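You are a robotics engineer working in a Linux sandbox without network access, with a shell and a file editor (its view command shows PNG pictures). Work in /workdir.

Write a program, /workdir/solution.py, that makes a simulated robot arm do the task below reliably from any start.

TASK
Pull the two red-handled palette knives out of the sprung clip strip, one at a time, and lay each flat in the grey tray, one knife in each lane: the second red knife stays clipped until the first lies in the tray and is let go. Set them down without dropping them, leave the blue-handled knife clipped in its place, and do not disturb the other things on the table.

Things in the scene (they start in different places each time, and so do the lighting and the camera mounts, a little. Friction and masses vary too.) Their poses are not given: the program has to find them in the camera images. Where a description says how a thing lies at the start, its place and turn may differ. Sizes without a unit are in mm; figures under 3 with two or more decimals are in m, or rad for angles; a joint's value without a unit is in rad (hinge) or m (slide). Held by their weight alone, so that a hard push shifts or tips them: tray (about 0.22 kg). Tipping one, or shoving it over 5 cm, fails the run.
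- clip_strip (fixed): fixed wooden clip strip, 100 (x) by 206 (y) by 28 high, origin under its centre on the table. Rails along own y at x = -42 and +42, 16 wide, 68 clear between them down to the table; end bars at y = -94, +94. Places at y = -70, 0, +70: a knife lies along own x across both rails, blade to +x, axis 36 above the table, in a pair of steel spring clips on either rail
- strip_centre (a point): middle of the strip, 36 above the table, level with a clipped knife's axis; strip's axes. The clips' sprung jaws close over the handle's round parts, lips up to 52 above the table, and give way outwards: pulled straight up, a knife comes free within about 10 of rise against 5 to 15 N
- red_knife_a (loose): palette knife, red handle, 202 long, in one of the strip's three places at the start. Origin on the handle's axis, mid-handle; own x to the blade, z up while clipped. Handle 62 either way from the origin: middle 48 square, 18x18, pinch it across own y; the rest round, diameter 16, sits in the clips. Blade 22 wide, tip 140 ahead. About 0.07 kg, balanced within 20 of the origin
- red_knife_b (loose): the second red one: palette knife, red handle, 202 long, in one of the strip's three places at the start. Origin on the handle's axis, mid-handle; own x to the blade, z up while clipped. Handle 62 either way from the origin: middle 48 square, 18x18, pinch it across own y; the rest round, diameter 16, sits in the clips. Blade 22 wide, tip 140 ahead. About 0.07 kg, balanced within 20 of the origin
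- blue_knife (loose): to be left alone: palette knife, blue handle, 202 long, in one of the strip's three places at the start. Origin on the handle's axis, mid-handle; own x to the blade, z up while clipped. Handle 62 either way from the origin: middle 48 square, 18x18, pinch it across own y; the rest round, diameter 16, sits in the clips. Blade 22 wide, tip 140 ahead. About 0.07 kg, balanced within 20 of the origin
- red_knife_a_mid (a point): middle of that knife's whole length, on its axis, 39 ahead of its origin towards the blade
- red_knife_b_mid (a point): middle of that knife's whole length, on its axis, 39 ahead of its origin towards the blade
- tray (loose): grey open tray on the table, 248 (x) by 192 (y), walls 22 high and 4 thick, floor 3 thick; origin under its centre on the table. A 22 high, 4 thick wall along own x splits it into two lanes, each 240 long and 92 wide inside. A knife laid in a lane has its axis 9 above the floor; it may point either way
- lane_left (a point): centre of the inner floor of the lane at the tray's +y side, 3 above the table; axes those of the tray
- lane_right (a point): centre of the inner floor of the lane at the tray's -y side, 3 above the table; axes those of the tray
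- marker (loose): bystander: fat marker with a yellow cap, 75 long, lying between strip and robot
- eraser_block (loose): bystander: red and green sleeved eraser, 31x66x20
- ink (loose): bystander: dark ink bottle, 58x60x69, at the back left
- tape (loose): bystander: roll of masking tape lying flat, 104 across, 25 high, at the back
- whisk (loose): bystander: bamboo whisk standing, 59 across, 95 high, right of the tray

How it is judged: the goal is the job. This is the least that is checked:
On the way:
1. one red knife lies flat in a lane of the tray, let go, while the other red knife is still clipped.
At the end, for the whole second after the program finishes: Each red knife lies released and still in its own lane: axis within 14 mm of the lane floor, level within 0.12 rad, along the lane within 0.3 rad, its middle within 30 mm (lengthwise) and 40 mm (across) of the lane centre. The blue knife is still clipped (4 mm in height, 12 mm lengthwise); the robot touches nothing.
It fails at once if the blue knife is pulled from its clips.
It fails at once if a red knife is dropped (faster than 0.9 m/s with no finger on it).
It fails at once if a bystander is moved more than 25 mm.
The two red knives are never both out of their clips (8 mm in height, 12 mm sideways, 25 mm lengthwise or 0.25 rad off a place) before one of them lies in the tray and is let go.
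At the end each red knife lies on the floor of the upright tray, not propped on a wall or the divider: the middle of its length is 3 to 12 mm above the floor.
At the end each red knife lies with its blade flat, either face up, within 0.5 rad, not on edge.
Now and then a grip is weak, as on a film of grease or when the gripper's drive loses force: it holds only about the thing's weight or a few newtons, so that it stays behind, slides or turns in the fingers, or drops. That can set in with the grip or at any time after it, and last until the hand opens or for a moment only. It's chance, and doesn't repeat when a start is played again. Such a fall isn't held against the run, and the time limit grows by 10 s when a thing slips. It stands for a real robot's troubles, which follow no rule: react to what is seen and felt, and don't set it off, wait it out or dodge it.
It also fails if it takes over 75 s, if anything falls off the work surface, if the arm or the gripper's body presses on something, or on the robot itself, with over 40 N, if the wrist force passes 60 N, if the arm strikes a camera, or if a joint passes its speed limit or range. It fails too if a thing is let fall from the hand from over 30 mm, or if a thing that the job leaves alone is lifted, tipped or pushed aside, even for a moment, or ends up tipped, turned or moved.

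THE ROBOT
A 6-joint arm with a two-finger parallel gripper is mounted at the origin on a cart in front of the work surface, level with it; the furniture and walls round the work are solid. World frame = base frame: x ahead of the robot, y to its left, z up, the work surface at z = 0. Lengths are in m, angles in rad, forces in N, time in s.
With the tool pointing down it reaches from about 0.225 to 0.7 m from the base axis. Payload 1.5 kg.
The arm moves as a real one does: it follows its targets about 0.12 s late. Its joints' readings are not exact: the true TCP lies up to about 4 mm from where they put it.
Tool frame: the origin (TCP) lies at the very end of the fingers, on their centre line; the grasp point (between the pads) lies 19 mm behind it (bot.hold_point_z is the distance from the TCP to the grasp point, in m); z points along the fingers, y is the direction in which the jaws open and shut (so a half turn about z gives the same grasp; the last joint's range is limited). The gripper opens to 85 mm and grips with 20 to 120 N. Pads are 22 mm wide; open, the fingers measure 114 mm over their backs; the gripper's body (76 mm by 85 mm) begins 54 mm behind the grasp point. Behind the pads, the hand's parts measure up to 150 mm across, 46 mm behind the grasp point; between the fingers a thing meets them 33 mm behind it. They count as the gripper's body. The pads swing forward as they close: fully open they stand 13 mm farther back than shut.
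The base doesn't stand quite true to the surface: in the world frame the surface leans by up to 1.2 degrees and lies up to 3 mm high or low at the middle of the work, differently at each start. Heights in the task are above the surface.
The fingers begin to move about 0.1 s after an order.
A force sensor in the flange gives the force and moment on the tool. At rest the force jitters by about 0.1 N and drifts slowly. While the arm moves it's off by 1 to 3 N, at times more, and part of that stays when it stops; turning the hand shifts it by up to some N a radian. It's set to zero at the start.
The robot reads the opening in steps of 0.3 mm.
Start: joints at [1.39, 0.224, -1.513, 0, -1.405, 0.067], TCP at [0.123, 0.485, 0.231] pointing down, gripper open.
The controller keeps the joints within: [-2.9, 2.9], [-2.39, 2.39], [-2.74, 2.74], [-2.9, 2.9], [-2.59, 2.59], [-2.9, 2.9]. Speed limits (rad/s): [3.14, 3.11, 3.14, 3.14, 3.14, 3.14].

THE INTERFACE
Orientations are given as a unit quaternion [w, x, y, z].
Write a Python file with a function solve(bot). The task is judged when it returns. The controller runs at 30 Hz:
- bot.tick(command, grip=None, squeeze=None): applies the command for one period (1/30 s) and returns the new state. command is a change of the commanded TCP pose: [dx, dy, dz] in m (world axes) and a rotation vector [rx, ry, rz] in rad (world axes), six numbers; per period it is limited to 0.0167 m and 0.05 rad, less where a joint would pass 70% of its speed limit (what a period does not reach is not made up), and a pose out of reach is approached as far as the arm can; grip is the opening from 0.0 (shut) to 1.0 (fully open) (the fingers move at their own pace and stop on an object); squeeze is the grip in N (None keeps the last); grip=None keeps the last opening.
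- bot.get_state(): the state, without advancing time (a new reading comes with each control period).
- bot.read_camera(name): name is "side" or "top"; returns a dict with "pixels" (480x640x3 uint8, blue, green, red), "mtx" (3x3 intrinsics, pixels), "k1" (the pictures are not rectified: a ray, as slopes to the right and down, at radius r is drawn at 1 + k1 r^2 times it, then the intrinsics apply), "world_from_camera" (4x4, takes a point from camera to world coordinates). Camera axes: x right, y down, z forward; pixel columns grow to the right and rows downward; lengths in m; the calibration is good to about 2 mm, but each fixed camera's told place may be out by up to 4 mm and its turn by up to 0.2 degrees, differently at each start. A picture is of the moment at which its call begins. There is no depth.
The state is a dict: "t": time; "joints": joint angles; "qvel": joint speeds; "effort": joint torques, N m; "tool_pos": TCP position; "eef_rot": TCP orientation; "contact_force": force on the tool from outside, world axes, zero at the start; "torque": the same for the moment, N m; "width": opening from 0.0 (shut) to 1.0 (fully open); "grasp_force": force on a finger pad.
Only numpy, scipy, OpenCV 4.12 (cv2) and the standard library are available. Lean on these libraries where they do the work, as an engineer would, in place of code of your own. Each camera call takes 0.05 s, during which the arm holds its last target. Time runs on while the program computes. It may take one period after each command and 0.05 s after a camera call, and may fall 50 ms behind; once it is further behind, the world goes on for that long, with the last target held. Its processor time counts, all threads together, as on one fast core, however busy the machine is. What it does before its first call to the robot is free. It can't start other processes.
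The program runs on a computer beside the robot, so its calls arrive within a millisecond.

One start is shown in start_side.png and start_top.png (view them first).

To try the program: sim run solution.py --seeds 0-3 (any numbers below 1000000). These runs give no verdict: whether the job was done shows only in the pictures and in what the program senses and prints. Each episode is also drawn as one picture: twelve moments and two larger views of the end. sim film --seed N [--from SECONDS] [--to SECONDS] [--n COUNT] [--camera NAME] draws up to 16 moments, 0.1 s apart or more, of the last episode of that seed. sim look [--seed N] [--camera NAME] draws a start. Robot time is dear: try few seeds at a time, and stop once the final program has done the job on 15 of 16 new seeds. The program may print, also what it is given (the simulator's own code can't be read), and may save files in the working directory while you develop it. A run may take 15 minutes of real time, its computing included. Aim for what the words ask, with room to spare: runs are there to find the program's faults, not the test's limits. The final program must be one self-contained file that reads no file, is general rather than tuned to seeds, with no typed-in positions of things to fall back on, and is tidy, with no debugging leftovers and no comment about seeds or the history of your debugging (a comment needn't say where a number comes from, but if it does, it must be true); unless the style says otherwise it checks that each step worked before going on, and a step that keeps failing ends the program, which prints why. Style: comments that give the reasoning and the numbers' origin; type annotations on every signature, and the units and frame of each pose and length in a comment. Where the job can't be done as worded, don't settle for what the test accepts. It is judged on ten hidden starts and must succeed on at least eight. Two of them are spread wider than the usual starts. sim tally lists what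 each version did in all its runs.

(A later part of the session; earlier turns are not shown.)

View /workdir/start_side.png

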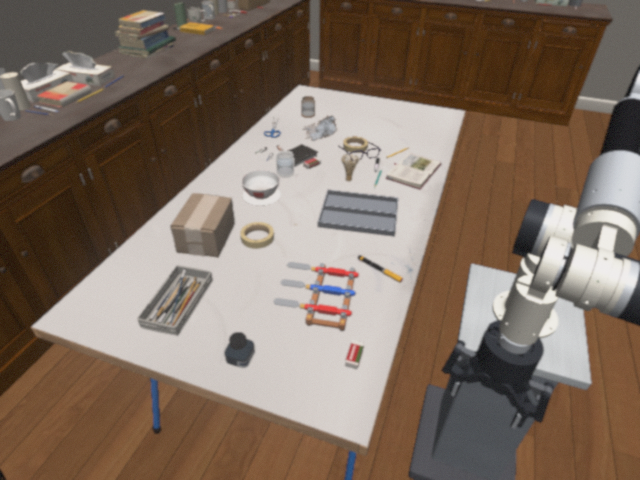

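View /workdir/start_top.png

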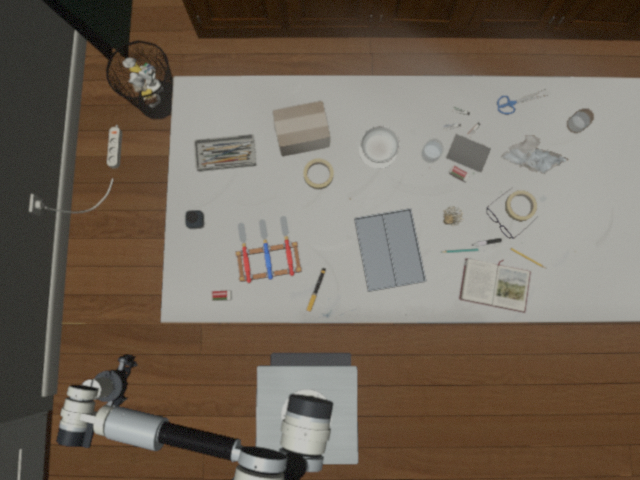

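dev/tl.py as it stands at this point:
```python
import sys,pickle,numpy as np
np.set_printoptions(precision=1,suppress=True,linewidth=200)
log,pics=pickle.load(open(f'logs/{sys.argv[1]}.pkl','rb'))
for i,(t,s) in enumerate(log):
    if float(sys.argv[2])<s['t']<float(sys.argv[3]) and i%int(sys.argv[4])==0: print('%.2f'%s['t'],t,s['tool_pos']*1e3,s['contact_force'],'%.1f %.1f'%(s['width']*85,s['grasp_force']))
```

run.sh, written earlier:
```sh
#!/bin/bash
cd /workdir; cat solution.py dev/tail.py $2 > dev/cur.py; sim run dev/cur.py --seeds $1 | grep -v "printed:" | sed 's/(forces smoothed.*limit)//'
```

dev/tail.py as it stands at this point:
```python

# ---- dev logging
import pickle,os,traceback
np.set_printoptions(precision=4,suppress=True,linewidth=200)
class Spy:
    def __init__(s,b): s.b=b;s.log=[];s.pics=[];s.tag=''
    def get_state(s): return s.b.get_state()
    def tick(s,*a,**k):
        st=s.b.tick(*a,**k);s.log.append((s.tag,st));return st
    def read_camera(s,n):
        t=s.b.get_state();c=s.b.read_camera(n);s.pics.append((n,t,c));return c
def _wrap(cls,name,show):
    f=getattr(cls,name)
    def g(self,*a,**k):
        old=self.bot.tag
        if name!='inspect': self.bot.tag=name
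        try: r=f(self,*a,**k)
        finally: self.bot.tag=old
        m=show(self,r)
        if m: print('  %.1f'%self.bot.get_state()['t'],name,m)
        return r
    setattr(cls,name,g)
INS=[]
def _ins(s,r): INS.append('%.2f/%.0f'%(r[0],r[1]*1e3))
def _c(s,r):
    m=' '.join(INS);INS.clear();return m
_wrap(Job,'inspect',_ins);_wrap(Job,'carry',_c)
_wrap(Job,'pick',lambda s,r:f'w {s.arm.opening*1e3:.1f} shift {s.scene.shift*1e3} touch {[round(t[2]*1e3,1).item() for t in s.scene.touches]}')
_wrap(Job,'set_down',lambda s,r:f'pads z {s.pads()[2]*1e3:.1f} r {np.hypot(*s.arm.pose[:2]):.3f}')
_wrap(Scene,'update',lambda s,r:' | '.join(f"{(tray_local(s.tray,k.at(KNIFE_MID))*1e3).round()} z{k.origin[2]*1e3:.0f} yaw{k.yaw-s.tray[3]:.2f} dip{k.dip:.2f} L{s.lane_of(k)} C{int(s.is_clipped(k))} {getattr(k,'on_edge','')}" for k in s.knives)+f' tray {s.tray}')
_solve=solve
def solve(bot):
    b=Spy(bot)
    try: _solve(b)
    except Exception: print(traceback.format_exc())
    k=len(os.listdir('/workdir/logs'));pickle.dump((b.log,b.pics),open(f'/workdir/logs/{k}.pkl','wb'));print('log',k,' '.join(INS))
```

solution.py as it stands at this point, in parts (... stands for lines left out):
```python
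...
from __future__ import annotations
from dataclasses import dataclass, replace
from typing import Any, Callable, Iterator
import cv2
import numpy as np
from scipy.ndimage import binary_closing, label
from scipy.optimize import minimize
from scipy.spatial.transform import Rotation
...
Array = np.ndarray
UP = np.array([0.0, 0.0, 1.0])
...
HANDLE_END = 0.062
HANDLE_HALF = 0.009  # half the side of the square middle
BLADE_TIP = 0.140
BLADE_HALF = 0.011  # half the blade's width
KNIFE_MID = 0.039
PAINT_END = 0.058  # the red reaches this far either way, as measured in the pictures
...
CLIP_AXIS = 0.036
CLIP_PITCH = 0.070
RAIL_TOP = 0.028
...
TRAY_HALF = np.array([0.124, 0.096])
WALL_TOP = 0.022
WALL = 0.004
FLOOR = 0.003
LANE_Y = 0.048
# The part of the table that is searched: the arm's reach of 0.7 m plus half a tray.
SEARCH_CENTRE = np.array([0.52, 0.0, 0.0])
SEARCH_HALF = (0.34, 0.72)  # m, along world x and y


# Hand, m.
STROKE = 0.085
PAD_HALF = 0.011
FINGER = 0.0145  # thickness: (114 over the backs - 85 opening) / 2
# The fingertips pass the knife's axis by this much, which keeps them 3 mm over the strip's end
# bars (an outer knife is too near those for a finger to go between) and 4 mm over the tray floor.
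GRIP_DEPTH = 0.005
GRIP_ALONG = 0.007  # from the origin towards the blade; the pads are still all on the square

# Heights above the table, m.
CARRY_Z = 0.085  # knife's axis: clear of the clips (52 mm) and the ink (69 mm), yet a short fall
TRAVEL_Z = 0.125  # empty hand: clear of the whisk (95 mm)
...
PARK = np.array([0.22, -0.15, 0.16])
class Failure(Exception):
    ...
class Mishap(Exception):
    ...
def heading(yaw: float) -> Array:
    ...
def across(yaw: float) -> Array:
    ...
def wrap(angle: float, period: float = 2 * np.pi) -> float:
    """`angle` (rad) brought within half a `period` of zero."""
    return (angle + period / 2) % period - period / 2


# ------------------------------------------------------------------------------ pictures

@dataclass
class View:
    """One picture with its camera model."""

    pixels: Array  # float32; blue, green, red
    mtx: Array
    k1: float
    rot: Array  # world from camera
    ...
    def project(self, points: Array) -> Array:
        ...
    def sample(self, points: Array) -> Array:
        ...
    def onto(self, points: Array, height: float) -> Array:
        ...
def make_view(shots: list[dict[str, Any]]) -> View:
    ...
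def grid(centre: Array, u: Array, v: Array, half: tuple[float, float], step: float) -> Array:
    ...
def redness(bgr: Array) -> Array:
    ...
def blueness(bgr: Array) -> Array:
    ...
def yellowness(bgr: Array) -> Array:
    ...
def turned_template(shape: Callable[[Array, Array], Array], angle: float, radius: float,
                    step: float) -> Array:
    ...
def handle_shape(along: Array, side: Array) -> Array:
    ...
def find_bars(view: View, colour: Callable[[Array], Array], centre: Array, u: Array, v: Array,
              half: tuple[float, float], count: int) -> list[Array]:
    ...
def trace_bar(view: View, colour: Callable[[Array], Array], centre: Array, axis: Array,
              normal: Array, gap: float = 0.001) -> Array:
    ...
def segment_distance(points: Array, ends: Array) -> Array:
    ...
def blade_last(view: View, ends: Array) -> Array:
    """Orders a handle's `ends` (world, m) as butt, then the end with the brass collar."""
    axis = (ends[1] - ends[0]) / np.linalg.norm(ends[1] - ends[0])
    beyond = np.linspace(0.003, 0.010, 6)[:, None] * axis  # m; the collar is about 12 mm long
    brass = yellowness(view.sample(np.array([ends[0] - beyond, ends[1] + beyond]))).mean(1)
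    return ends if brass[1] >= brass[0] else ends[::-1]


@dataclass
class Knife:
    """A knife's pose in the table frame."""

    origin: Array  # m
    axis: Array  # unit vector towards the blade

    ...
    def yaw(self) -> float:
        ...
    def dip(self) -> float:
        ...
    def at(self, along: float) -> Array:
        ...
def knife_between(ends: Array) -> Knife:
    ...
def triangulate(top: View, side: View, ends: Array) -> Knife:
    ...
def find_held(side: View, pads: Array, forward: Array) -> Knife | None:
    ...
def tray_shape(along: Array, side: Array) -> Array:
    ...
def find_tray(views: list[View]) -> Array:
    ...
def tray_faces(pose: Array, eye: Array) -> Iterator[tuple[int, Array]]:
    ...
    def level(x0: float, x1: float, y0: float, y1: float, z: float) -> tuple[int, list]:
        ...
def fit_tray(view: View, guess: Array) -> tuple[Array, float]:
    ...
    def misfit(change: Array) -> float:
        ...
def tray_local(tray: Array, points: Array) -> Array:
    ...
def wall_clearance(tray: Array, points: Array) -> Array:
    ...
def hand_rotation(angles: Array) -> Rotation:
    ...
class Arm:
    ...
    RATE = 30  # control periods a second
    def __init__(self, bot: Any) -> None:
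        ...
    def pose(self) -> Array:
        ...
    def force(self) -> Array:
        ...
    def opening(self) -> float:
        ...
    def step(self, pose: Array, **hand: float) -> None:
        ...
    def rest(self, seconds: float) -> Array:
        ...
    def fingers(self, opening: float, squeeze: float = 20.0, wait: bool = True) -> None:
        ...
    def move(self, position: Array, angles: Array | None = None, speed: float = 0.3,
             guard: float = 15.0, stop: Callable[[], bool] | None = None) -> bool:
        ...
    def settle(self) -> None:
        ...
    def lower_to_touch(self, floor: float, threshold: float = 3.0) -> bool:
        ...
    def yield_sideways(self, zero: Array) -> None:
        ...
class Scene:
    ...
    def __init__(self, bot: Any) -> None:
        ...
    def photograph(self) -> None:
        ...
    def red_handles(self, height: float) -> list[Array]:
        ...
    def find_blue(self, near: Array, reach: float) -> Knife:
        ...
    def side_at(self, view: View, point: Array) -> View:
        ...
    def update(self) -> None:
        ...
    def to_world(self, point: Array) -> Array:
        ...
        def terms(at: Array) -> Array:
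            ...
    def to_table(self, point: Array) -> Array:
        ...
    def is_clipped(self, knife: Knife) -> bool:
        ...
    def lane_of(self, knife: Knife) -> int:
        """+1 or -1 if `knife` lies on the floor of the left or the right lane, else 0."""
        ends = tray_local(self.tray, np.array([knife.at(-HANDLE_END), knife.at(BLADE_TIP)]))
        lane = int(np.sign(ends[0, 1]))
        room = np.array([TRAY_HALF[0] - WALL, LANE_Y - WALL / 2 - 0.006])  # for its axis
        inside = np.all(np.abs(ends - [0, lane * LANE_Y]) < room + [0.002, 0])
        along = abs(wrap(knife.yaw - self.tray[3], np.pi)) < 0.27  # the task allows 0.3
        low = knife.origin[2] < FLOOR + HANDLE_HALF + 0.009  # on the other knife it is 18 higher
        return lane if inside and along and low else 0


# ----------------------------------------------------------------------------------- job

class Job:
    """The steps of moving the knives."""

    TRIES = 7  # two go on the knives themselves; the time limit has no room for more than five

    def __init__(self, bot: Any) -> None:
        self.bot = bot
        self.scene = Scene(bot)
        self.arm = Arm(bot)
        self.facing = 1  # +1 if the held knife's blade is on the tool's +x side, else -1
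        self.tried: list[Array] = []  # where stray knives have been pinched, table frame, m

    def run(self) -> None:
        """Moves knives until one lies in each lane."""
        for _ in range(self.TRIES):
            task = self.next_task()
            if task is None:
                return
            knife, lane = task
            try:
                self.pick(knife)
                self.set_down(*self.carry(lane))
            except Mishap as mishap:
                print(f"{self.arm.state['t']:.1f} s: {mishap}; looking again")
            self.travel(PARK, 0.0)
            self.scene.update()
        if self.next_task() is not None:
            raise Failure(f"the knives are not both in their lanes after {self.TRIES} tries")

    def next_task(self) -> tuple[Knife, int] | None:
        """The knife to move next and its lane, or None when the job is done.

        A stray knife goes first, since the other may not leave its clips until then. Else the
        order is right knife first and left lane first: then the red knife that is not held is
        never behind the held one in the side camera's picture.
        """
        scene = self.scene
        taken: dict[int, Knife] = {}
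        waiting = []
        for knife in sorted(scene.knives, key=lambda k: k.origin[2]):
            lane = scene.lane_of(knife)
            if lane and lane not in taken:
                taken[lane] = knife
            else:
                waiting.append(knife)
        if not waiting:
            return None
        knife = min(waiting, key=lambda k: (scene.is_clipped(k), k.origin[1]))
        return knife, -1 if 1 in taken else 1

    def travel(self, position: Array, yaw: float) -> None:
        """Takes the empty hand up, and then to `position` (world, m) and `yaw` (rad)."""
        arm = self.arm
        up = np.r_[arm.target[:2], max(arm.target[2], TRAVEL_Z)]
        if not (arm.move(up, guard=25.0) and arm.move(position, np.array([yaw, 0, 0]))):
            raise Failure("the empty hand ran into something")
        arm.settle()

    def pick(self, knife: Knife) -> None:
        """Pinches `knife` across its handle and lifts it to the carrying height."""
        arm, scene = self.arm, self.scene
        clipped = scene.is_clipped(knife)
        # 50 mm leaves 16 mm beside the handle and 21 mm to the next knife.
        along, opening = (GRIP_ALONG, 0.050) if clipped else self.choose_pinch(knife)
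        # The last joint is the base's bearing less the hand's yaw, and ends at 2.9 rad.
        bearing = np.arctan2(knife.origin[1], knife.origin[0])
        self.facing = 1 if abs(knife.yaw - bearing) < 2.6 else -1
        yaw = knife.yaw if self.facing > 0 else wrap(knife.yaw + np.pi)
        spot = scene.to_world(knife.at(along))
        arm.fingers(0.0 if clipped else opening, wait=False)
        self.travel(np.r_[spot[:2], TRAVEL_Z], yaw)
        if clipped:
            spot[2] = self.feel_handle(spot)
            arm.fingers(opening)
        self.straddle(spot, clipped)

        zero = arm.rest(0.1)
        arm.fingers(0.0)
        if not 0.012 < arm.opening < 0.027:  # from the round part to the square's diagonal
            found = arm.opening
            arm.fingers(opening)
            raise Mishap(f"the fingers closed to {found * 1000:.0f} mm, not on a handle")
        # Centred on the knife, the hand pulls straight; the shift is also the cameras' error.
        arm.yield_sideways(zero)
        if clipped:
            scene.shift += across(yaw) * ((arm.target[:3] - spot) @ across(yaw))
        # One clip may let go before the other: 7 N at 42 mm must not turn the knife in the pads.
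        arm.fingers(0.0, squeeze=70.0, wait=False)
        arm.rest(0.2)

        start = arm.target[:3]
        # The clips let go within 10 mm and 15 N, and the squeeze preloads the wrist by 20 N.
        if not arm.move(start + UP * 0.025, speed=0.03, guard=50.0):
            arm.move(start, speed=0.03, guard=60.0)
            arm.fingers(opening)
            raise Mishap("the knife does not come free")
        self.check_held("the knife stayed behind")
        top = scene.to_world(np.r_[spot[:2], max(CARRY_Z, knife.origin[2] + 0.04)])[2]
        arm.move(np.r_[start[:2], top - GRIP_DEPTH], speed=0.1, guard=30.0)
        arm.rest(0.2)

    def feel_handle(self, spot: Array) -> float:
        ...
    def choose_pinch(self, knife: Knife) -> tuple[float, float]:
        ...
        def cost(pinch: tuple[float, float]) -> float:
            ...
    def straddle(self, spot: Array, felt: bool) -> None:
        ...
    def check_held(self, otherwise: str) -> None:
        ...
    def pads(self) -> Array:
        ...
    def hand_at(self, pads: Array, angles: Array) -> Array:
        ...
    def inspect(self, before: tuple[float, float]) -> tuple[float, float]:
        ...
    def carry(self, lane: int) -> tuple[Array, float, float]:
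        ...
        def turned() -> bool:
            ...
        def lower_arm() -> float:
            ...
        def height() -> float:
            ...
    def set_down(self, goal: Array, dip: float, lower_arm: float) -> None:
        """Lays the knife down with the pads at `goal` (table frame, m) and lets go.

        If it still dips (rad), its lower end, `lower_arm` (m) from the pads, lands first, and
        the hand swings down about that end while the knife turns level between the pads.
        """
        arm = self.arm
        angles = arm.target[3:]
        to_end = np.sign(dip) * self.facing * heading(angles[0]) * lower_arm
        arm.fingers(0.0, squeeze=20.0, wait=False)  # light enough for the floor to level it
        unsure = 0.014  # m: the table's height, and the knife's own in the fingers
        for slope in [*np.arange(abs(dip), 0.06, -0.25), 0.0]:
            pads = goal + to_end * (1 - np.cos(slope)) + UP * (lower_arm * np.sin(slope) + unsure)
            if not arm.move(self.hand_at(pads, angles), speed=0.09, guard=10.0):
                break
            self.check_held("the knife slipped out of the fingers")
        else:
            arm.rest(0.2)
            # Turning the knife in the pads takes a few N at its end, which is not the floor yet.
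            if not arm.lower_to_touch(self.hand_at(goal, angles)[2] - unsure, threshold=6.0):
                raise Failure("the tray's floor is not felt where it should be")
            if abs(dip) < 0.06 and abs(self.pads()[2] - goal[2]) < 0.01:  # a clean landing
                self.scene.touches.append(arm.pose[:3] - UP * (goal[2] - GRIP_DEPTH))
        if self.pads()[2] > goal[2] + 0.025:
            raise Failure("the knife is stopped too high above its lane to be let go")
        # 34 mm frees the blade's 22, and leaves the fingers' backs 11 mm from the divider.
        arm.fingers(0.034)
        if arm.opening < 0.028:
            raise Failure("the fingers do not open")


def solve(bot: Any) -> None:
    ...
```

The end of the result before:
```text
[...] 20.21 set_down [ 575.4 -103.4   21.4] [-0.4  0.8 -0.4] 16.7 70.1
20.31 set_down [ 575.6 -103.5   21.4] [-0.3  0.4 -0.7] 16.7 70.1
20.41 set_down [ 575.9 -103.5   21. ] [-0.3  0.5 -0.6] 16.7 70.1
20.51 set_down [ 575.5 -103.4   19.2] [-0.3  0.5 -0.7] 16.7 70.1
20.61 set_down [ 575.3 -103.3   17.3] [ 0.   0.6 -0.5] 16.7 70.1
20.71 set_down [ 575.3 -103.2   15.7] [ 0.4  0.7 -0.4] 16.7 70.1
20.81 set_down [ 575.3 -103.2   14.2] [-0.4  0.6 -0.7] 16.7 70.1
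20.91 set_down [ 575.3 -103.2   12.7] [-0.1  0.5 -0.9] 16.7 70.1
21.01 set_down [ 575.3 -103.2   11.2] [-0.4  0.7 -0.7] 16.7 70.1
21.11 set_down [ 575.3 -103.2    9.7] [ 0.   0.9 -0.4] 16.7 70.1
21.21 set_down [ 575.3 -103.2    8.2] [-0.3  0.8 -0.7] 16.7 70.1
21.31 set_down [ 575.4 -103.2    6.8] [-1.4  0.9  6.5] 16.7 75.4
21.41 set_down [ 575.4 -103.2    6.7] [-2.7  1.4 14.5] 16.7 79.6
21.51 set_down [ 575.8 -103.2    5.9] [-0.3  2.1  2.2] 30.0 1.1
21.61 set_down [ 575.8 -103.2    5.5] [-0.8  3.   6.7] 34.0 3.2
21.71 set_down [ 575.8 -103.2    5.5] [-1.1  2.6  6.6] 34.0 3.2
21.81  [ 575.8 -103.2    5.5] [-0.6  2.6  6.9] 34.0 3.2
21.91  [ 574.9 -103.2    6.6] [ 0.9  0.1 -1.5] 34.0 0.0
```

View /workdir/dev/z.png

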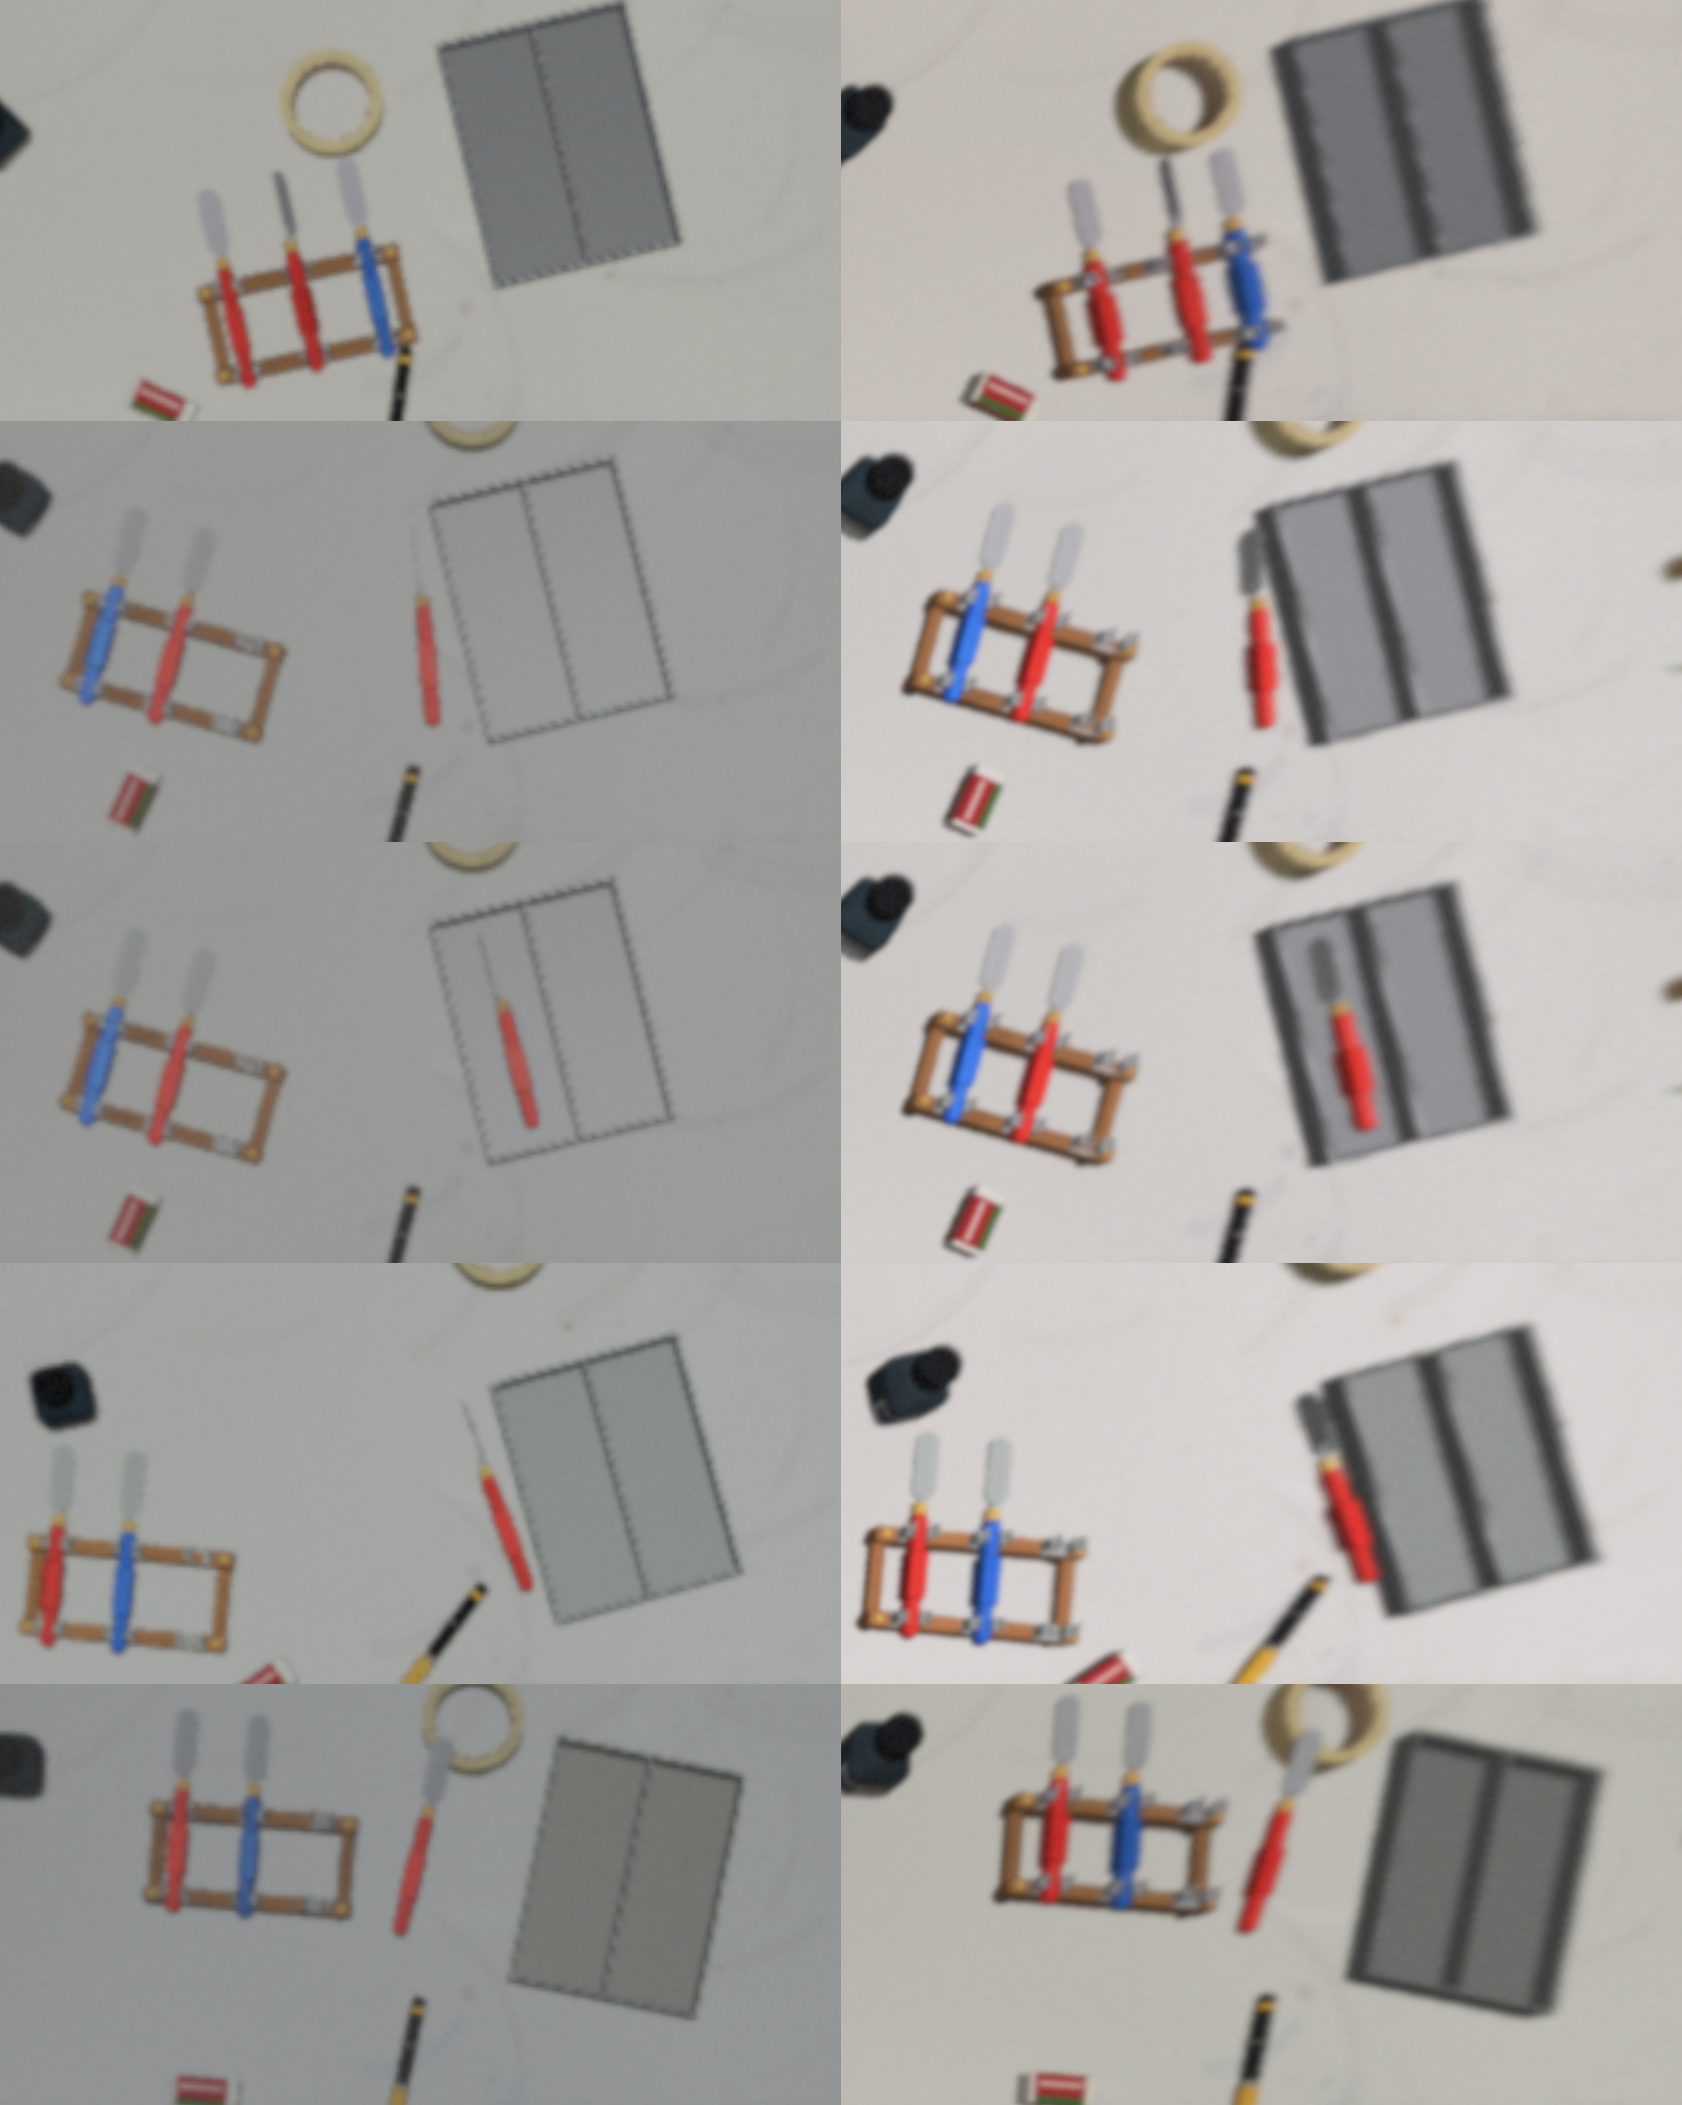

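```bash
cd /workdir; cat > dev/edge.py <<'E'
import sys,pickle;sys.path.insert(0,'.')
from solution import *
np.set_printoptions(precision=2,suppress=True,linewidth=200)
class B:
    def __init__(s,pics):
        tops=[j for j,p in enumerate(pics) if p[0]=='top'][::2];s.q=[pics[j+i][2] for j in tops for i in range(4)]
    def read_camera(s,n): return s.q.pop(0)
def bl(v,k,offs):
    p=k.origin+np.linspace(.09,.125,8)[:,None,None]*k.axis+np.array(offs)[None,:,None]*across(k.yaw)
    return v.sample(p).mean(0).mean(-1)
if __name__=='__main__':
  for k in sys.argv[1:]:
    log,pics=pickle.load(open(f'logs/{k}.pkl','rb'));b=B(pics);sc=Scene(b);seen=[]
    while b.q:
        sc.update()
        rt=bl(sc.top,sc.blue,[0])[0];rs=bl(sc.side_at(sc.side,sc.blue.origin),sc.blue,[0])[0]
        for kn in sc.knives:
            if any(np.linalg.norm(kn.origin-o)<.005 for o in seen): continue
            seen.append(kn.origin)
            print(k,'C' if sc.is_clipped(kn) else ' ',sc.lane_of(kn),bl(sc.top,kn,[-.018,-.006,0,.006,.018])/rt,bl(sc.side_at(sc.side,kn.origin),kn,[-.004,0,.004])/rs,'%.0f %.0f'%(rt,rs))
E
python3 dev/edge.py $(seq 0 15)
```

```text
0   1 [0.98 0.98 1.   0.99 0.99] [0.99 0.99 0.97] 124 172
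0 C 0 [1.19 0.98 1.   1.01 1.2 ] [1. 1. 1.] 124 172
0   -1 [0.97 0.98 1.   0.99 0.97] [0.98 0.98 0.94] 124 173
1   1 [0.86 0.99 1.   0.98 0.87] [0.99 0.95 0.87] 148 153
1 C 0 [1.13 1.   1.   1.01 1.13] [1.03 1.02 1.  ] 148 153
1   -1 [0.86 1.   1.   0.99 0.86] [1.   0.97 0.91] 148 152
2   1 [1.08 1.   1.   1.   1.09] [0.99 0.99 0.96] 123 157
2 C 0 [1.21 1.   1.   1.02 1.21] [1.   1.   0.99] 123 157
2   -1 [1.07 0.99 1.   0.99 1.07] [0.98 0.96 0.92] 124 157
3   1 [0.79 0.99 1.   0.99 0.79] [0.99 0.95 0.87] 144 176
3 C 0 [1.13 0.99 1.   1.01 1.13] [1. 1. 1.] 144 176
3   -1 [0.78 0.99 1.   0.99 0.78] [0.98 0.94 0.87] 143 176
4   1 [1.06 1.   1.   1.02 1.06] [1.   0.98 0.94] 120 167
4 C 0 [1.24 0.99 1.   1.03 1.24] [0.99 1.   0.99] 120 167
4   -1 [1.06 1.   1.   1.02 1.06] [1.   0.97 0.92] 120 166
5 C 0 [1.09 0.99 0.99 1.01 1.09] [1.   1.   0.99] 133 154
5   1 [0.98 0.99 1.   1.   0.98] [0.99 0.96 0.9 ] 133 154
5   -1 [0.97 0.99 1.   1.   0.97] [0.98 0.97 0.93] 133 154
6   1 [1.12 1.02 1.   1.01 1.13] [0.99 0.98 0.94] 132 179
6 C 0 [1.14 1.02 1.   1.   1.13] [1.01 1.   0.99] 132 179
6   -1 [1.11 1.02 1.   1.01 1.12] [0.99 0.96 0.92] 132 179
7 C 0 [1.08 1.   1.   1.   1.08] [1.01 1.   0.99] 143 180
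7   1 [0.93 1.   1.   0.98 0.93] [0.98 0.97 0.93] 143 180
7   -1 [0.91 0.99 1.   0.98 0.92] [0.97 0.97 0.94] 143 179
8   1 [0.85 1.   1.   0.99 0.85] [0.99 0.98 0.95] 146 166
8 C 0 [1.15 1.01 0.99 1.   1.15] [1.01 1.   1.  ] 146 166
8   -1 [0.84 1.01 1.   0.99 0.84] [0.98 0.98 0.95] 146 166
9   1 [0.91 1.   1.   0.99 0.91] [0.99 0.96 0.9 ] 143 174
9 C 0 [1.08 1.   1.   1.01 1.08] [1.   1.   0.98] 143 174
9   -1 [0.89 1.   1.   0.99 0.9 ] [0.98 0.95 0.89] 143 174
10   1 [0.9  1.   1.   0.99 0.91] [0.98 0.96 0.91] 135 166
10 C 0 [1.09 1.   1.   1.01 1.1 ] [1.   1.   0.99] 135 166
10   -1 [0.89 1.   1.   0.98 0.89] [0.97 0.96 0.92] 135 166
11   1 [0.65 0.99 1.   0.99 0.64] [0.97 0.93 0.87] 146 174
11 C 0 [1.07 1.   1.   1.02 1.08] [0.99 0.99 1.  ] 146 174
11   -1 [0.65 1.   1.   0.99 0.65] [0.95 0.91 0.84] 146 174
12   0 [1.14 0.77 0.84 1.11 1.14] [0.64 0.79 1.05] 148 155
12 C 0 [1.14 1.   1.   1.01 1.14] [1.02 1.01 1.  ] 148 155
12   1 [0.76 0.77 0.72 0.76 0.76] [0.57 0.54 0.54] 149 154
12   -1 [0.76 0.99 0.99 0.97 0.76] [0.99 0.98 0.94] 149 154
13 C 0 [1.17 1.   1.   1.02 1.18] [1.   1.01 1.01] 123 148
13   0 [1.07 0.99 1.   1.02 1.18] [0.99 0.97 0.9 ] 123 148
13   1 [0.93 0.99 1.   1.   0.94] [0.98 0.96 0.89] 123 148
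13   -1 [0.91 0.98 0.99 1.   0.92] [0.98 0.94 0.87] 124 148
14 C 0 [1.11 1.   1.   1.02 1.11] [1. 1. 1.] 145 182
14   0 [1.14 1.06 1.06 1.14 1.14] [0.48 0.45 0.45] 145 182
15   0 [1.06 1.11 1.09 1.08 1.11] [0.63 0.58 0.53] 139 182
15 C 0 [1.09 1.   1.   1.02 1.09] [1.   1.   0.99] 139 182
15   1 [1.06 1.06 1.03 0.96 1.06] [0.71 0.61 0.54] 139 182
15   -1 [1.07 1.01 1.01 1.02 1.06] [0.99 0.95 0.89] 138 181
```

```bash
cd /workdir; python3 - <<'E'
s=open('solution.py').read()
s=s.replace('''        return lane if inside and along and low else 0
''','''        return lane if inside and along and low else 0

    def is_on_edge(self, knife: Knife) -> bool:
        """Whether the blade of a lying `knife` looks unlike the blue knife's, which is flat.

        In the pictures flat blades matched to 3 % from above and 10 % from the side. One on
        edge is a third darker from the side, and from above mostly shows what it stands on.
        """
        def brightness(which: Knife) -> Array:
            points = grid(which.at(0.108), which.axis, across(which.yaw), (0.016, 0.004), 0.004)
            views = self.top, self.side_at(self.side, which.origin)
            return np.array([view.sample(points).mean(axis=(0, 2)) for view in views])

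        from_above, from_side = brightness(knife) / brightness(self.blue)[:, 1:2]
        return bool(np.median(np.abs(from_above - 1)) > 0.08 or from_side.max() < 0.8)
''')
a=s.index("    def run(self)");b=s.index("    def travel(")
s=s[:a]+'''    def run(self) -> None:
        """Works on the knives until one lies flat in each lane."""
        for _ in range(self.TRIES):
            try:
                if not self.next_step():
                    return
            except Mishap as mishap:
                print(f"{self.arm.state['t']:.1f} s: {mishap}; looking again")
            self.travel(PARK, 0.0)
            self.scene.update()
        if self.unfinished():
            raise Failure(f"the knives are not both flat in their lanes after {self.TRIES} tries")

    def lanes(self) -> dict[int, Knife]:
        """The knife that counts for each occupied lane: of two, the one nearer its centre line."""
        scene = self.scene
        order = sorted(scene.knives, reverse=True,
                       key=lambda k: abs(abs(tray_local(scene.tray, k.origin)[1]) - LANE_Y))
        return {scene.lane_of(knife): knife for knife in order if scene.lane_of(knife)}

    def unfinished(self) -> list[Knife]:
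        """The red knives that do not yet lie flat in a lane of their own."""
        done = [knife for knife in self.lanes().values() if not self.scene.is_on_edge(knife)]
        return [knife for knife in self.scene.knives if knife not in done]

    def next_step(self) -> bool:
        """Does what the last pictures call for; False if there is nothing left to do.

        A knife that is out of its clips goes first, since the other has to stay until it is
        laid. Else the order is right knife first and left lane first: then the red knife that
        is not held does not end up behind the held one in the side camera's picture.
        """
        scene, lanes, waiting = self.scene, self.lanes(), self.unfinished()
        if not waiting:
            return False
        knife = min(waiting, key=lambda k: (scene.is_clipped(k), k.origin[1]))
        if knife in lanes.values():
            off_centre = tray_local(scene.tray, knife.origin)[1] - scene.lane_of(knife) * LANE_Y
            self.roll(knife, -np.copysign(1, off_centre) * across(scene.tray[3]))
        elif (away := self.way_from_wall(knife)) is not None:
            self.roll(knife, away)
        else:
            self.pick(knife)
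            self.set_down(*self.carry(-1 if 1 in lanes else 1))
        return True

    def way_from_wall(self, knife: Knife) -> Array | None:
        """If `knife` lies too close along a tray wall to be straddled, the way out (a vector)."""
        if knife.origin[2] > WALL_TOP:
            return None
        # Room for a finger: the narrow opening's 17 mm, a fingertip's 8, and 3 for error.
        reach = np.arange(0.006, 0.028, 0.002)[:, None]
        ways = [sign * across(knife.yaw) for sign in (1, -1)]
        free = [way for way in ways if
                wall_clearance(self.scene.tray, knife.at(GRIP_ALONG) + reach * way).min() > 0]
        return free[0] if len(free) == 1 else None

    def roll(self, knife: Knife, towards: Array) -> None:
        """Tips a lying `knife` a quarter turn over, to the side of the level vector `towards`.

        The shut fingertips press on the leading part of the handle's top and follow that point
        round the handle's lower edge. So near the edge, a pull of 0.4 of the pressure tips it.
        """
        arm = self.arm
        way = across(knife.yaw) * np.sign(towards @ across(knife.yaw))
        inset, side = 0.006, 2 * HANDLE_HALF  # m: how far the tips lap over the top; its height
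        top = self.scene.to_world(knife.origin + UP * HANDLE_HALF
                                  + way * (HANDLE_HALF - inset + TIP_HALF))
        arm.fingers(0.0, wait=False)
        self.travel(np.r_[top[:2], TRAVEL_Z], wrap(knife.yaw, np.pi))
        arm.move(top + UP * 0.008, speed=0.12, guard=6.0)
        zero = arm.rest(0.2)
        if not arm.lower_to_touch(top[2] - 0.009):
            raise Mishap("no handle is felt where it was seen")
        start, lift = arm.pose[:3], -0.001
        for angle in np.linspace(0, 1.2, 45):  # rad; past 0.79 it falls the rest by itself
            ahead = inset * (1 - np.cos(angle)) + side * np.sin(angle)
            rise = inset * np.sin(angle) - side * (1 - np.cos(angle))
            # The target gives 1 mm/s for each N by which the pressure is off 4 N.
            lift += 0.001 * np.clip((arm.force - zero)[2] - 4.0, -4, 20) / arm.RATE
            arm.step(np.r_[start + way * ahead + UP * (rise + lift), arm.target[3:]])
        arm.rest(0.15)
        arm.move(arm.target[:3] + way * 0.006 + UP * 0.02, speed=0.05)

'''+s[b:]
s=s.replace("@dataclass\nclass Knife","@dataclass(eq=False)\nclass Knife")
s=s.replace("PAD_HALF = 0.011\n","PAD_HALF = 0.011\nTIP_HALF = 0.0065  # half the thickness of the shut fingertips, an estimate\n")
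s=s.replace('''        arm.fingers(0.0, squeeze=20.0, wait=False)  # light enough for the floor to level it
''','')
s=s.replace('''        # 34 mm frees''','''        arm.step(arm.pose + np.r_[UP * 0.001, 0, 0, 0])  # eases off, not to drag the tray
        # 34 mm frees''')
open('solution.py','w').write(s)
t=open('dev/tail.py').read()
t=t.replace("{getattr(k,'on_edge','')}","E{int(s.is_on_edge(k))}").replace("_solve=solve","_wrap(Job,'roll',lambda s,r:'done')\n_solve=solve")
open('dev/tail.py','w').write(t)
E
cat > dev/inj_roll.py <<'E'

def run(self):
    self.next_step();sc=self.scene
    for i in range(6):
        self.travel(PARK,0.);sc.update()
        k=[k for k in sc.knives if not sc.is_clipped(k)][0]
        off=tray_local(sc.tray,k.origin)[1]-LANE_Y
        if self.arm.state['t']>62: break
        try: self.roll(k,-np.sign(off)*across(sc.tray[3]))
        except Mishap as m: print(m)
Job.run=run
E
dev/run.sh 18-19 dev/inj_roll.py
```

```text
seed 18: ran (62.04 s, 1.84 s of it while the program computed)
  peaks : {'wrist_N': 28.51, 'joint_speed': 0.38}
      8.7 pick w 16.0 shift [-0.8555 -3.3938  0.    ] touch [5.1]
      10.6 carry 0.02/5 0.02/4 -0.01/5 -0.02/7 -0.02/8 -0.01/9
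      12.7 set_down pads z 11.7 r 0.573
      15.2 update [-0. 46.] z13 yaw0.01 dip-0.01 L1 C0 E0 | [-21. 530.] z37 yaw-0.02 dip-0.01 L0 C1 E0 tray [ 0.5402 -0.29    0.     -0.2241]
      20.8 roll done
      23.2 update [-1. 49.] z13 yaw0.02 dip-0.01 L1 C0 E0 | [-23. 530.] z37 yaw-0.02 dip-0.01 L0 C1 E0 tray [ 0.5404 -0.2902  0.     -0.2272]
      28.8 roll done
      31.2 update [-2. 47.] z13 yaw0.01 dip-0.01 L1 C0 E0 | [-22. 530.] z37 yaw-0.02 dip-0.01 L0 C1 E0 tray [ 0.5404 -0.2902  0.     -0.2272]
      36.7 roll done
      39.1 update [-1. 49.] z13 yaw0.02 dip-0.01 L1 C0 E0 | [-23. 530.] z37 yaw-0.02 dip-0.01 L0 C1 E0 tray [ 0.5404 -0.2902  0.     -0.2272]
      44.7 roll done
      47.1 update [-2. 47.] z13 yaw0.01 dip-0.01 L1 C0 E0 | [-23. 530.] z37 yaw-0.02 dip-0.01 L0 C1 E0 tray [ 0.5404 -0.2902  0.     -0.2272]
      52.7 roll done
      55.1 update [-2. 49.] z13 yaw0.02 dip-0.01 L1 C0 E0 | [-23. 530.] z37 yaw-0.02 dip-0.01 L0 C1 E0 tray [ 0.5404 -0.2902  0.     -0.2272]
      60.7 roll done
    Both red knives lie in their lanes.
    log 16 
seed 19: ran (64.76 s, 1.84 s of it while the program computed)
  peaks : {'wrist_N': 27.11, 'joint_speed': 0.41}
      8.7 pick w 16.0 shift [-0.9035 -3.3814  0.    ] touch [4.1]
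      10.2 carry 0.03/4 0.01/4 0.01/5 -0.02/6 -0.01/7
      12.5 set_down pads z 11.7 r 0.639
      15.2 update [-2. 48.] z13 yaw0.02 dip0.01 L1 C0 E0 | [-121.  408.] z37 yaw0.01 dip-0.01 L0 C1 E0 tray [ 0.6462 -0.1794  0.     -0.2702]
      21.0 roll done
      23.7 update [-2. 47.] z13 yaw0.03 dip0.01 L1 C0 E0 | [-125.  405.] z37 yaw0.02 dip-0.01 L0 C1 E0 tray [ 0.6463 -0.1778  0.     -0.281 ]
      29.5 roll done
      32.2 update [-3. 47.] z13 yaw0.03 dip0.01 L1 C0 E0 | [-128.  404.] z37 yaw0.02 dip-0.01 L0 C1 E0 tray [ 0.6468 -0.1776  0.     -0.2848]
      38.0 roll done
      40.6 update [-4. 45.] z13 yaw0.04 dip0.01 L1 C0 E0 | [-127.  404.] z37 yaw0.02 dip-0.01 L0 C1 E0 tray [ 0.6469 -0.1775  0.     -0.2844]
      46.4 roll done
      49.1 update [-5. 45.] z13 yaw0.05 dip-0.01 L1 C0 E0 | [-127.  404.] z37 yaw0.02 dip-0.01 L0 C1 E0 tray [ 0.6469 -0.1775  0.     -0.2844]
      54.9 roll done
      57.6 update [-5. 44.] z13 yaw0.06 dip-0.01 L1 C0 E0 | [-127.  404.] z37 yaw0.02 dip-0.01 L0 C1 E0 tray [ 0.6469 -0.1775  0.     -0.2844]
      63.4 roll done
    Both red knives lie in their lanes.
    log 17 
seed 18 drawn, picture: /workdir/pics/film_31_18.png
seed 19 drawn, picture: /workdir/pics/film_31_19.png
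2 run
```

```bash
cd /workdir; python3 dev/tl.py 16 18.3 20.9 2; python3 dev/tl.py 17 18.3 21 2; sim film --seed 18 --from 18.6 --to 20.8 --n 12
```

```text
18.33 roll [ 513.3 -229.8   29.3] [3.5 1.1 0.2] 0.0 0.0
18.40 roll [ 513.3 -229.8   28.3] [3.3 1.  0.3] 0.0 0.0
18.47 roll [ 513.3 -229.8   27.3] [3.8 1.  0.8] 0.0 0.0
18.53 roll [ 513.3 -229.8   26.2] [3.6 1.2 0.4] 0.0 0.0
18.60 roll [ 513.3 -229.8   25.2] [3.7 0.8 0.4] 0.0 0.0
18.67 roll [ 513.3 -229.8   24.2] [3.6 1.  0.9] 0.0 0.2
18.73 roll [ 513.3 -229.9   23.9] [ 1.9  3.4 14.3] -0.0 7.0
18.80 roll [ 513.3 -229.8   23.9] [ 0.8  2.1 13.7] -0.0 6.9
18.87 roll [ 513.4 -229.6   23.9] [-0.2  1.1 12.8] -0.0 6.3
18.93 roll [ 513.7 -229.    23.9] [ 0.4  0.9 12.3] -0.0 6.0
19.00 roll [ 514.1 -228.2   23.9] [ 0.2  1.3 12.5] -0.0 6.1
19.07 roll [ 514.5 -227.3   23.9] [ 0.5  1.1 12.3] -0.0 6.1
19.13 roll [ 515.  -226.3   24.1] [2.2 0.7 6.2] -0.0 3.0
19.20 roll [ 515.1 -225.1   24.2] [3.7 1.  4.1] -0.0 2.1
19.27 roll [ 515.3 -224.    24.3] [4.  0.6 1.4] -0.0 0.8
19.33 roll [ 515.3 -222.8   24.5] [ 3.8  0.9 -0. ] 0.0 0.0
19.40 roll [ 515.1 -221.7   25. ] [3.5 0.8 0.1] 0.0 0.0
19.47 roll [ 515.3 -220.6   25.5] [ 3.6  0.4 -0.1] 0.0 0.0
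19.53 roll [ 515.5 -219.7   25.8] [ 4.1  0.4 -0.8] 0.0 0.0
19.60 roll [ 515.6 -218.6   25.7] [ 3.7  0.5 -0.3] 0.0 0.0
19.67 roll [ 515.5 -217.6   25.5] [ 3.   0.9 -0. ] 0.0 0.0
19.73 roll [ 515.4 -216.5   25.1] [3.9 0.5 0.3] 0.0 0.0
19.80 roll [ 515.3 -215.5   24.8] [ 3.1  0.9 -0.2] 0.0 0.0
19.87 roll [ 515.4 -214.6   24.4] [3.1 1.  0.5] 0.0 0.0
19.93 roll [ 516.2 -213.9   24.1] [3.3 0.5 0.4] 0.0 0.0
20.00 roll [ 516.9 -213.3   23.8] [ 3.5  0.7 -0. ] 0.0 0.0
20.07 roll [ 517.5 -212.6   23.5] [3.4 0.7 0. ] 0.0 0.0
20.13 roll [ 518.  -212.    23.1] [3.7 0.6 0.3] 0.0 0.0
20.20 roll [ 518.4 -211.3   22.2] [3.6 0.6 0.4] 0.0 0.0
20.27 roll [ 518.4 -210.3   20.6] [3.7 1.2 0. ] 0.0 0.0
20.33 roll [ 518.1 -209.7   19.2] [3.8 0.9 0.1] 0.0 0.0
20.40 roll [ 517.9 -209.5   18.5] [ 3.7  0.9 -0.1] 0.0 0.0
20.47 roll [ 517.9 -209.4   18.4] [3.6 0.7 0. ] 0.0 0.0
20.53 roll [ 518.1 -208.9   18.4] [3.4 0.8 0. ] 0.0 0.0
20.60 roll [ 517.6 -207.7   19.5] [ 3.3  0.9 -1.2] 0.0 0.0
20.67 roll [ 516.7 -206.    23.1] [ 3.   1.2 -1.3] 0.0 0.0
20.73 roll [ 516.5 -204.6   27.9] [ 4.1  1.4 -0.2] 0.0 0.0
20.80  [ 516.5 -203.5   32.1] [ 3.7  0.7 -0.5] 0.0 0.0
20.87  [ 517.  -203.    35.1] [ 3.3  1.2 -0.5] 0.0 0.0
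18.33 roll [ 621.1 -116.5   33.1] [ 0.6 -1.   0.2] 0.0 0.0
18.40 roll [ 621.  -116.5   31.9] [ 0.6 -1.3  0. ] 0.0 0.0
18.47 roll [ 620.9 -116.5   30.6] [ 0.8 -1.1 -0.1] 0.0 0.0
18.53 roll [ 620.8 -116.5   29.4] [ 0.2 -1.6  0.2] 0.0 0.0
18.60 roll [ 620.8 -116.5   28.3] [ 0.5 -1.5 -0.1] 0.0 0.0
18.67 roll [ 620.8 -116.5   27.3] [ 0.9 -1.   0.3] 0.0 0.0
18.73 roll [ 620.8 -116.5   26.3] [ 0.6 -1.5  0.1] 0.0 0.0
18.80 roll [ 620.8 -116.5   25.3] [ 0.5 -1.2  0. ] 0.0 0.0
18.87 roll [ 620.8 -116.5   24.3] [ 0.5 -1.   0.2] 0.0 0.0
18.93 roll [ 620.9 -116.5   23.7] [-1.2 -0.3 10.6] -0.0 5.4
19.00 roll [ 620.9 -116.5   23.6] [-1.1 -0.2 12. ] -0.0 5.9
19.07 roll [ 620.9 -116.1   23.6] [-0.3 -2.  11.2] -0.0 5.6
19.13 roll [ 621.1 -115.5   23.6] [ 0.3 -1.7 10.6] -0.0 5.3
19.20 roll [ 621.3 -114.6   23.6] [ 1.6 -2.1 10. ] -0.0 5.0
19.27 roll [ 621.5 -113.5   23.6] [ 2.6 -2.   8.8] -0.0 4.5
19.33 roll [ 621.7 -112.5   23.6] [ 2.7 -1.6  7.6] -0.0 3.9
19.40 roll [ 621.9 -111.4   23.6] [ 2.8 -1.5  6.2] -0.0 3.0
19.47 roll [ 622.  -110.3   23.5] [ 2.7 -1.3  3.7] -0.0 2.0
19.53 roll [ 622.1 -109.2   23.5] [ 1.5 -1.4  1.4] -0.0 0.9
19.60 roll [ 622.  -108.3   23.4] [ 1.1 -1.1  0. ] -0.0 0.1
19.67 roll [ 621.5 -107.2   23.4] [ 0.1 -1.5 -0.9] 0.0 0.0
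19.73 roll [ 621.5 -106.2   23.4] [ 1.1 -1.8 -0.1] 0.0 0.0
19.80 roll [ 622.1 -105.3   23.7] [ 0.4 -2.1 -0.4] 0.0 0.0
19.87 roll [ 623.  -104.4   24.3] [ 0.2 -2.2 -0.1] 0.0 0.0
19.93 roll [ 623.7 -103.5   24.7] [ 0.3 -2.   0.5] 0.0 0.0
20.00 roll [ 624.2 -102.6   25. ] [ 0.4 -2.1  0.2] 0.0 0.0
20.07 roll [ 624.3 -101.7   24.5] [ 0.4 -1.5 -0.5] 0.0 0.0
20.13 roll [ 624.1 -100.8   23.5] [ 0.8 -1.4 -0.2] 0.0 0.0
20.20 roll [623.8 -99.9  22.2] [ 1.3 -1.3 -0.2] 0.0 0.0
20.27 roll [623.9 -99.1  21.1] [ 0.7 -1.5 -0.3] 0.0 0.0
20.33 roll [624.6 -98.3  20. ] [ 0.7 -1.3  0.1] 0.0 0.0
20.40 roll [625.  -97.6  19. ] [ 0.8 -1.2  0.1] 0.0 0.0
20.47 roll [625.4 -96.9  18. ] [ 0.4 -1.1 -0.2] 0.0 0.0
20.53 roll [625.6 -96.8  17.4] [-0.2 -2.5  2.6] -0.0 1.2
20.60 roll [625.7 -96.8  17.2] [-0.9 -2.7  4.3] -0.0 1.5
20.67 roll [625.7 -96.8  17.2] [-1.2 -2.8  3.9] -0.0 1.7
20.73 roll [626.1 -96.5  17.4] [-0.1 -3.   0.1] -0.0 0.6
20.80 roll [626.9 -95.7  17.9] [ 0.5 -2.2 -0.8] -0.0 0.3
20.87 roll [626.6 -94.3  20. ] [ 0.3 -1.1 -0.6] -0.0 0.0
20.93 roll [626.6 -92.8  24.7] [ 0.7 -1.7 -0.4] 0.0 0.0
picture: /workdir/pics/part_0_18.png
```

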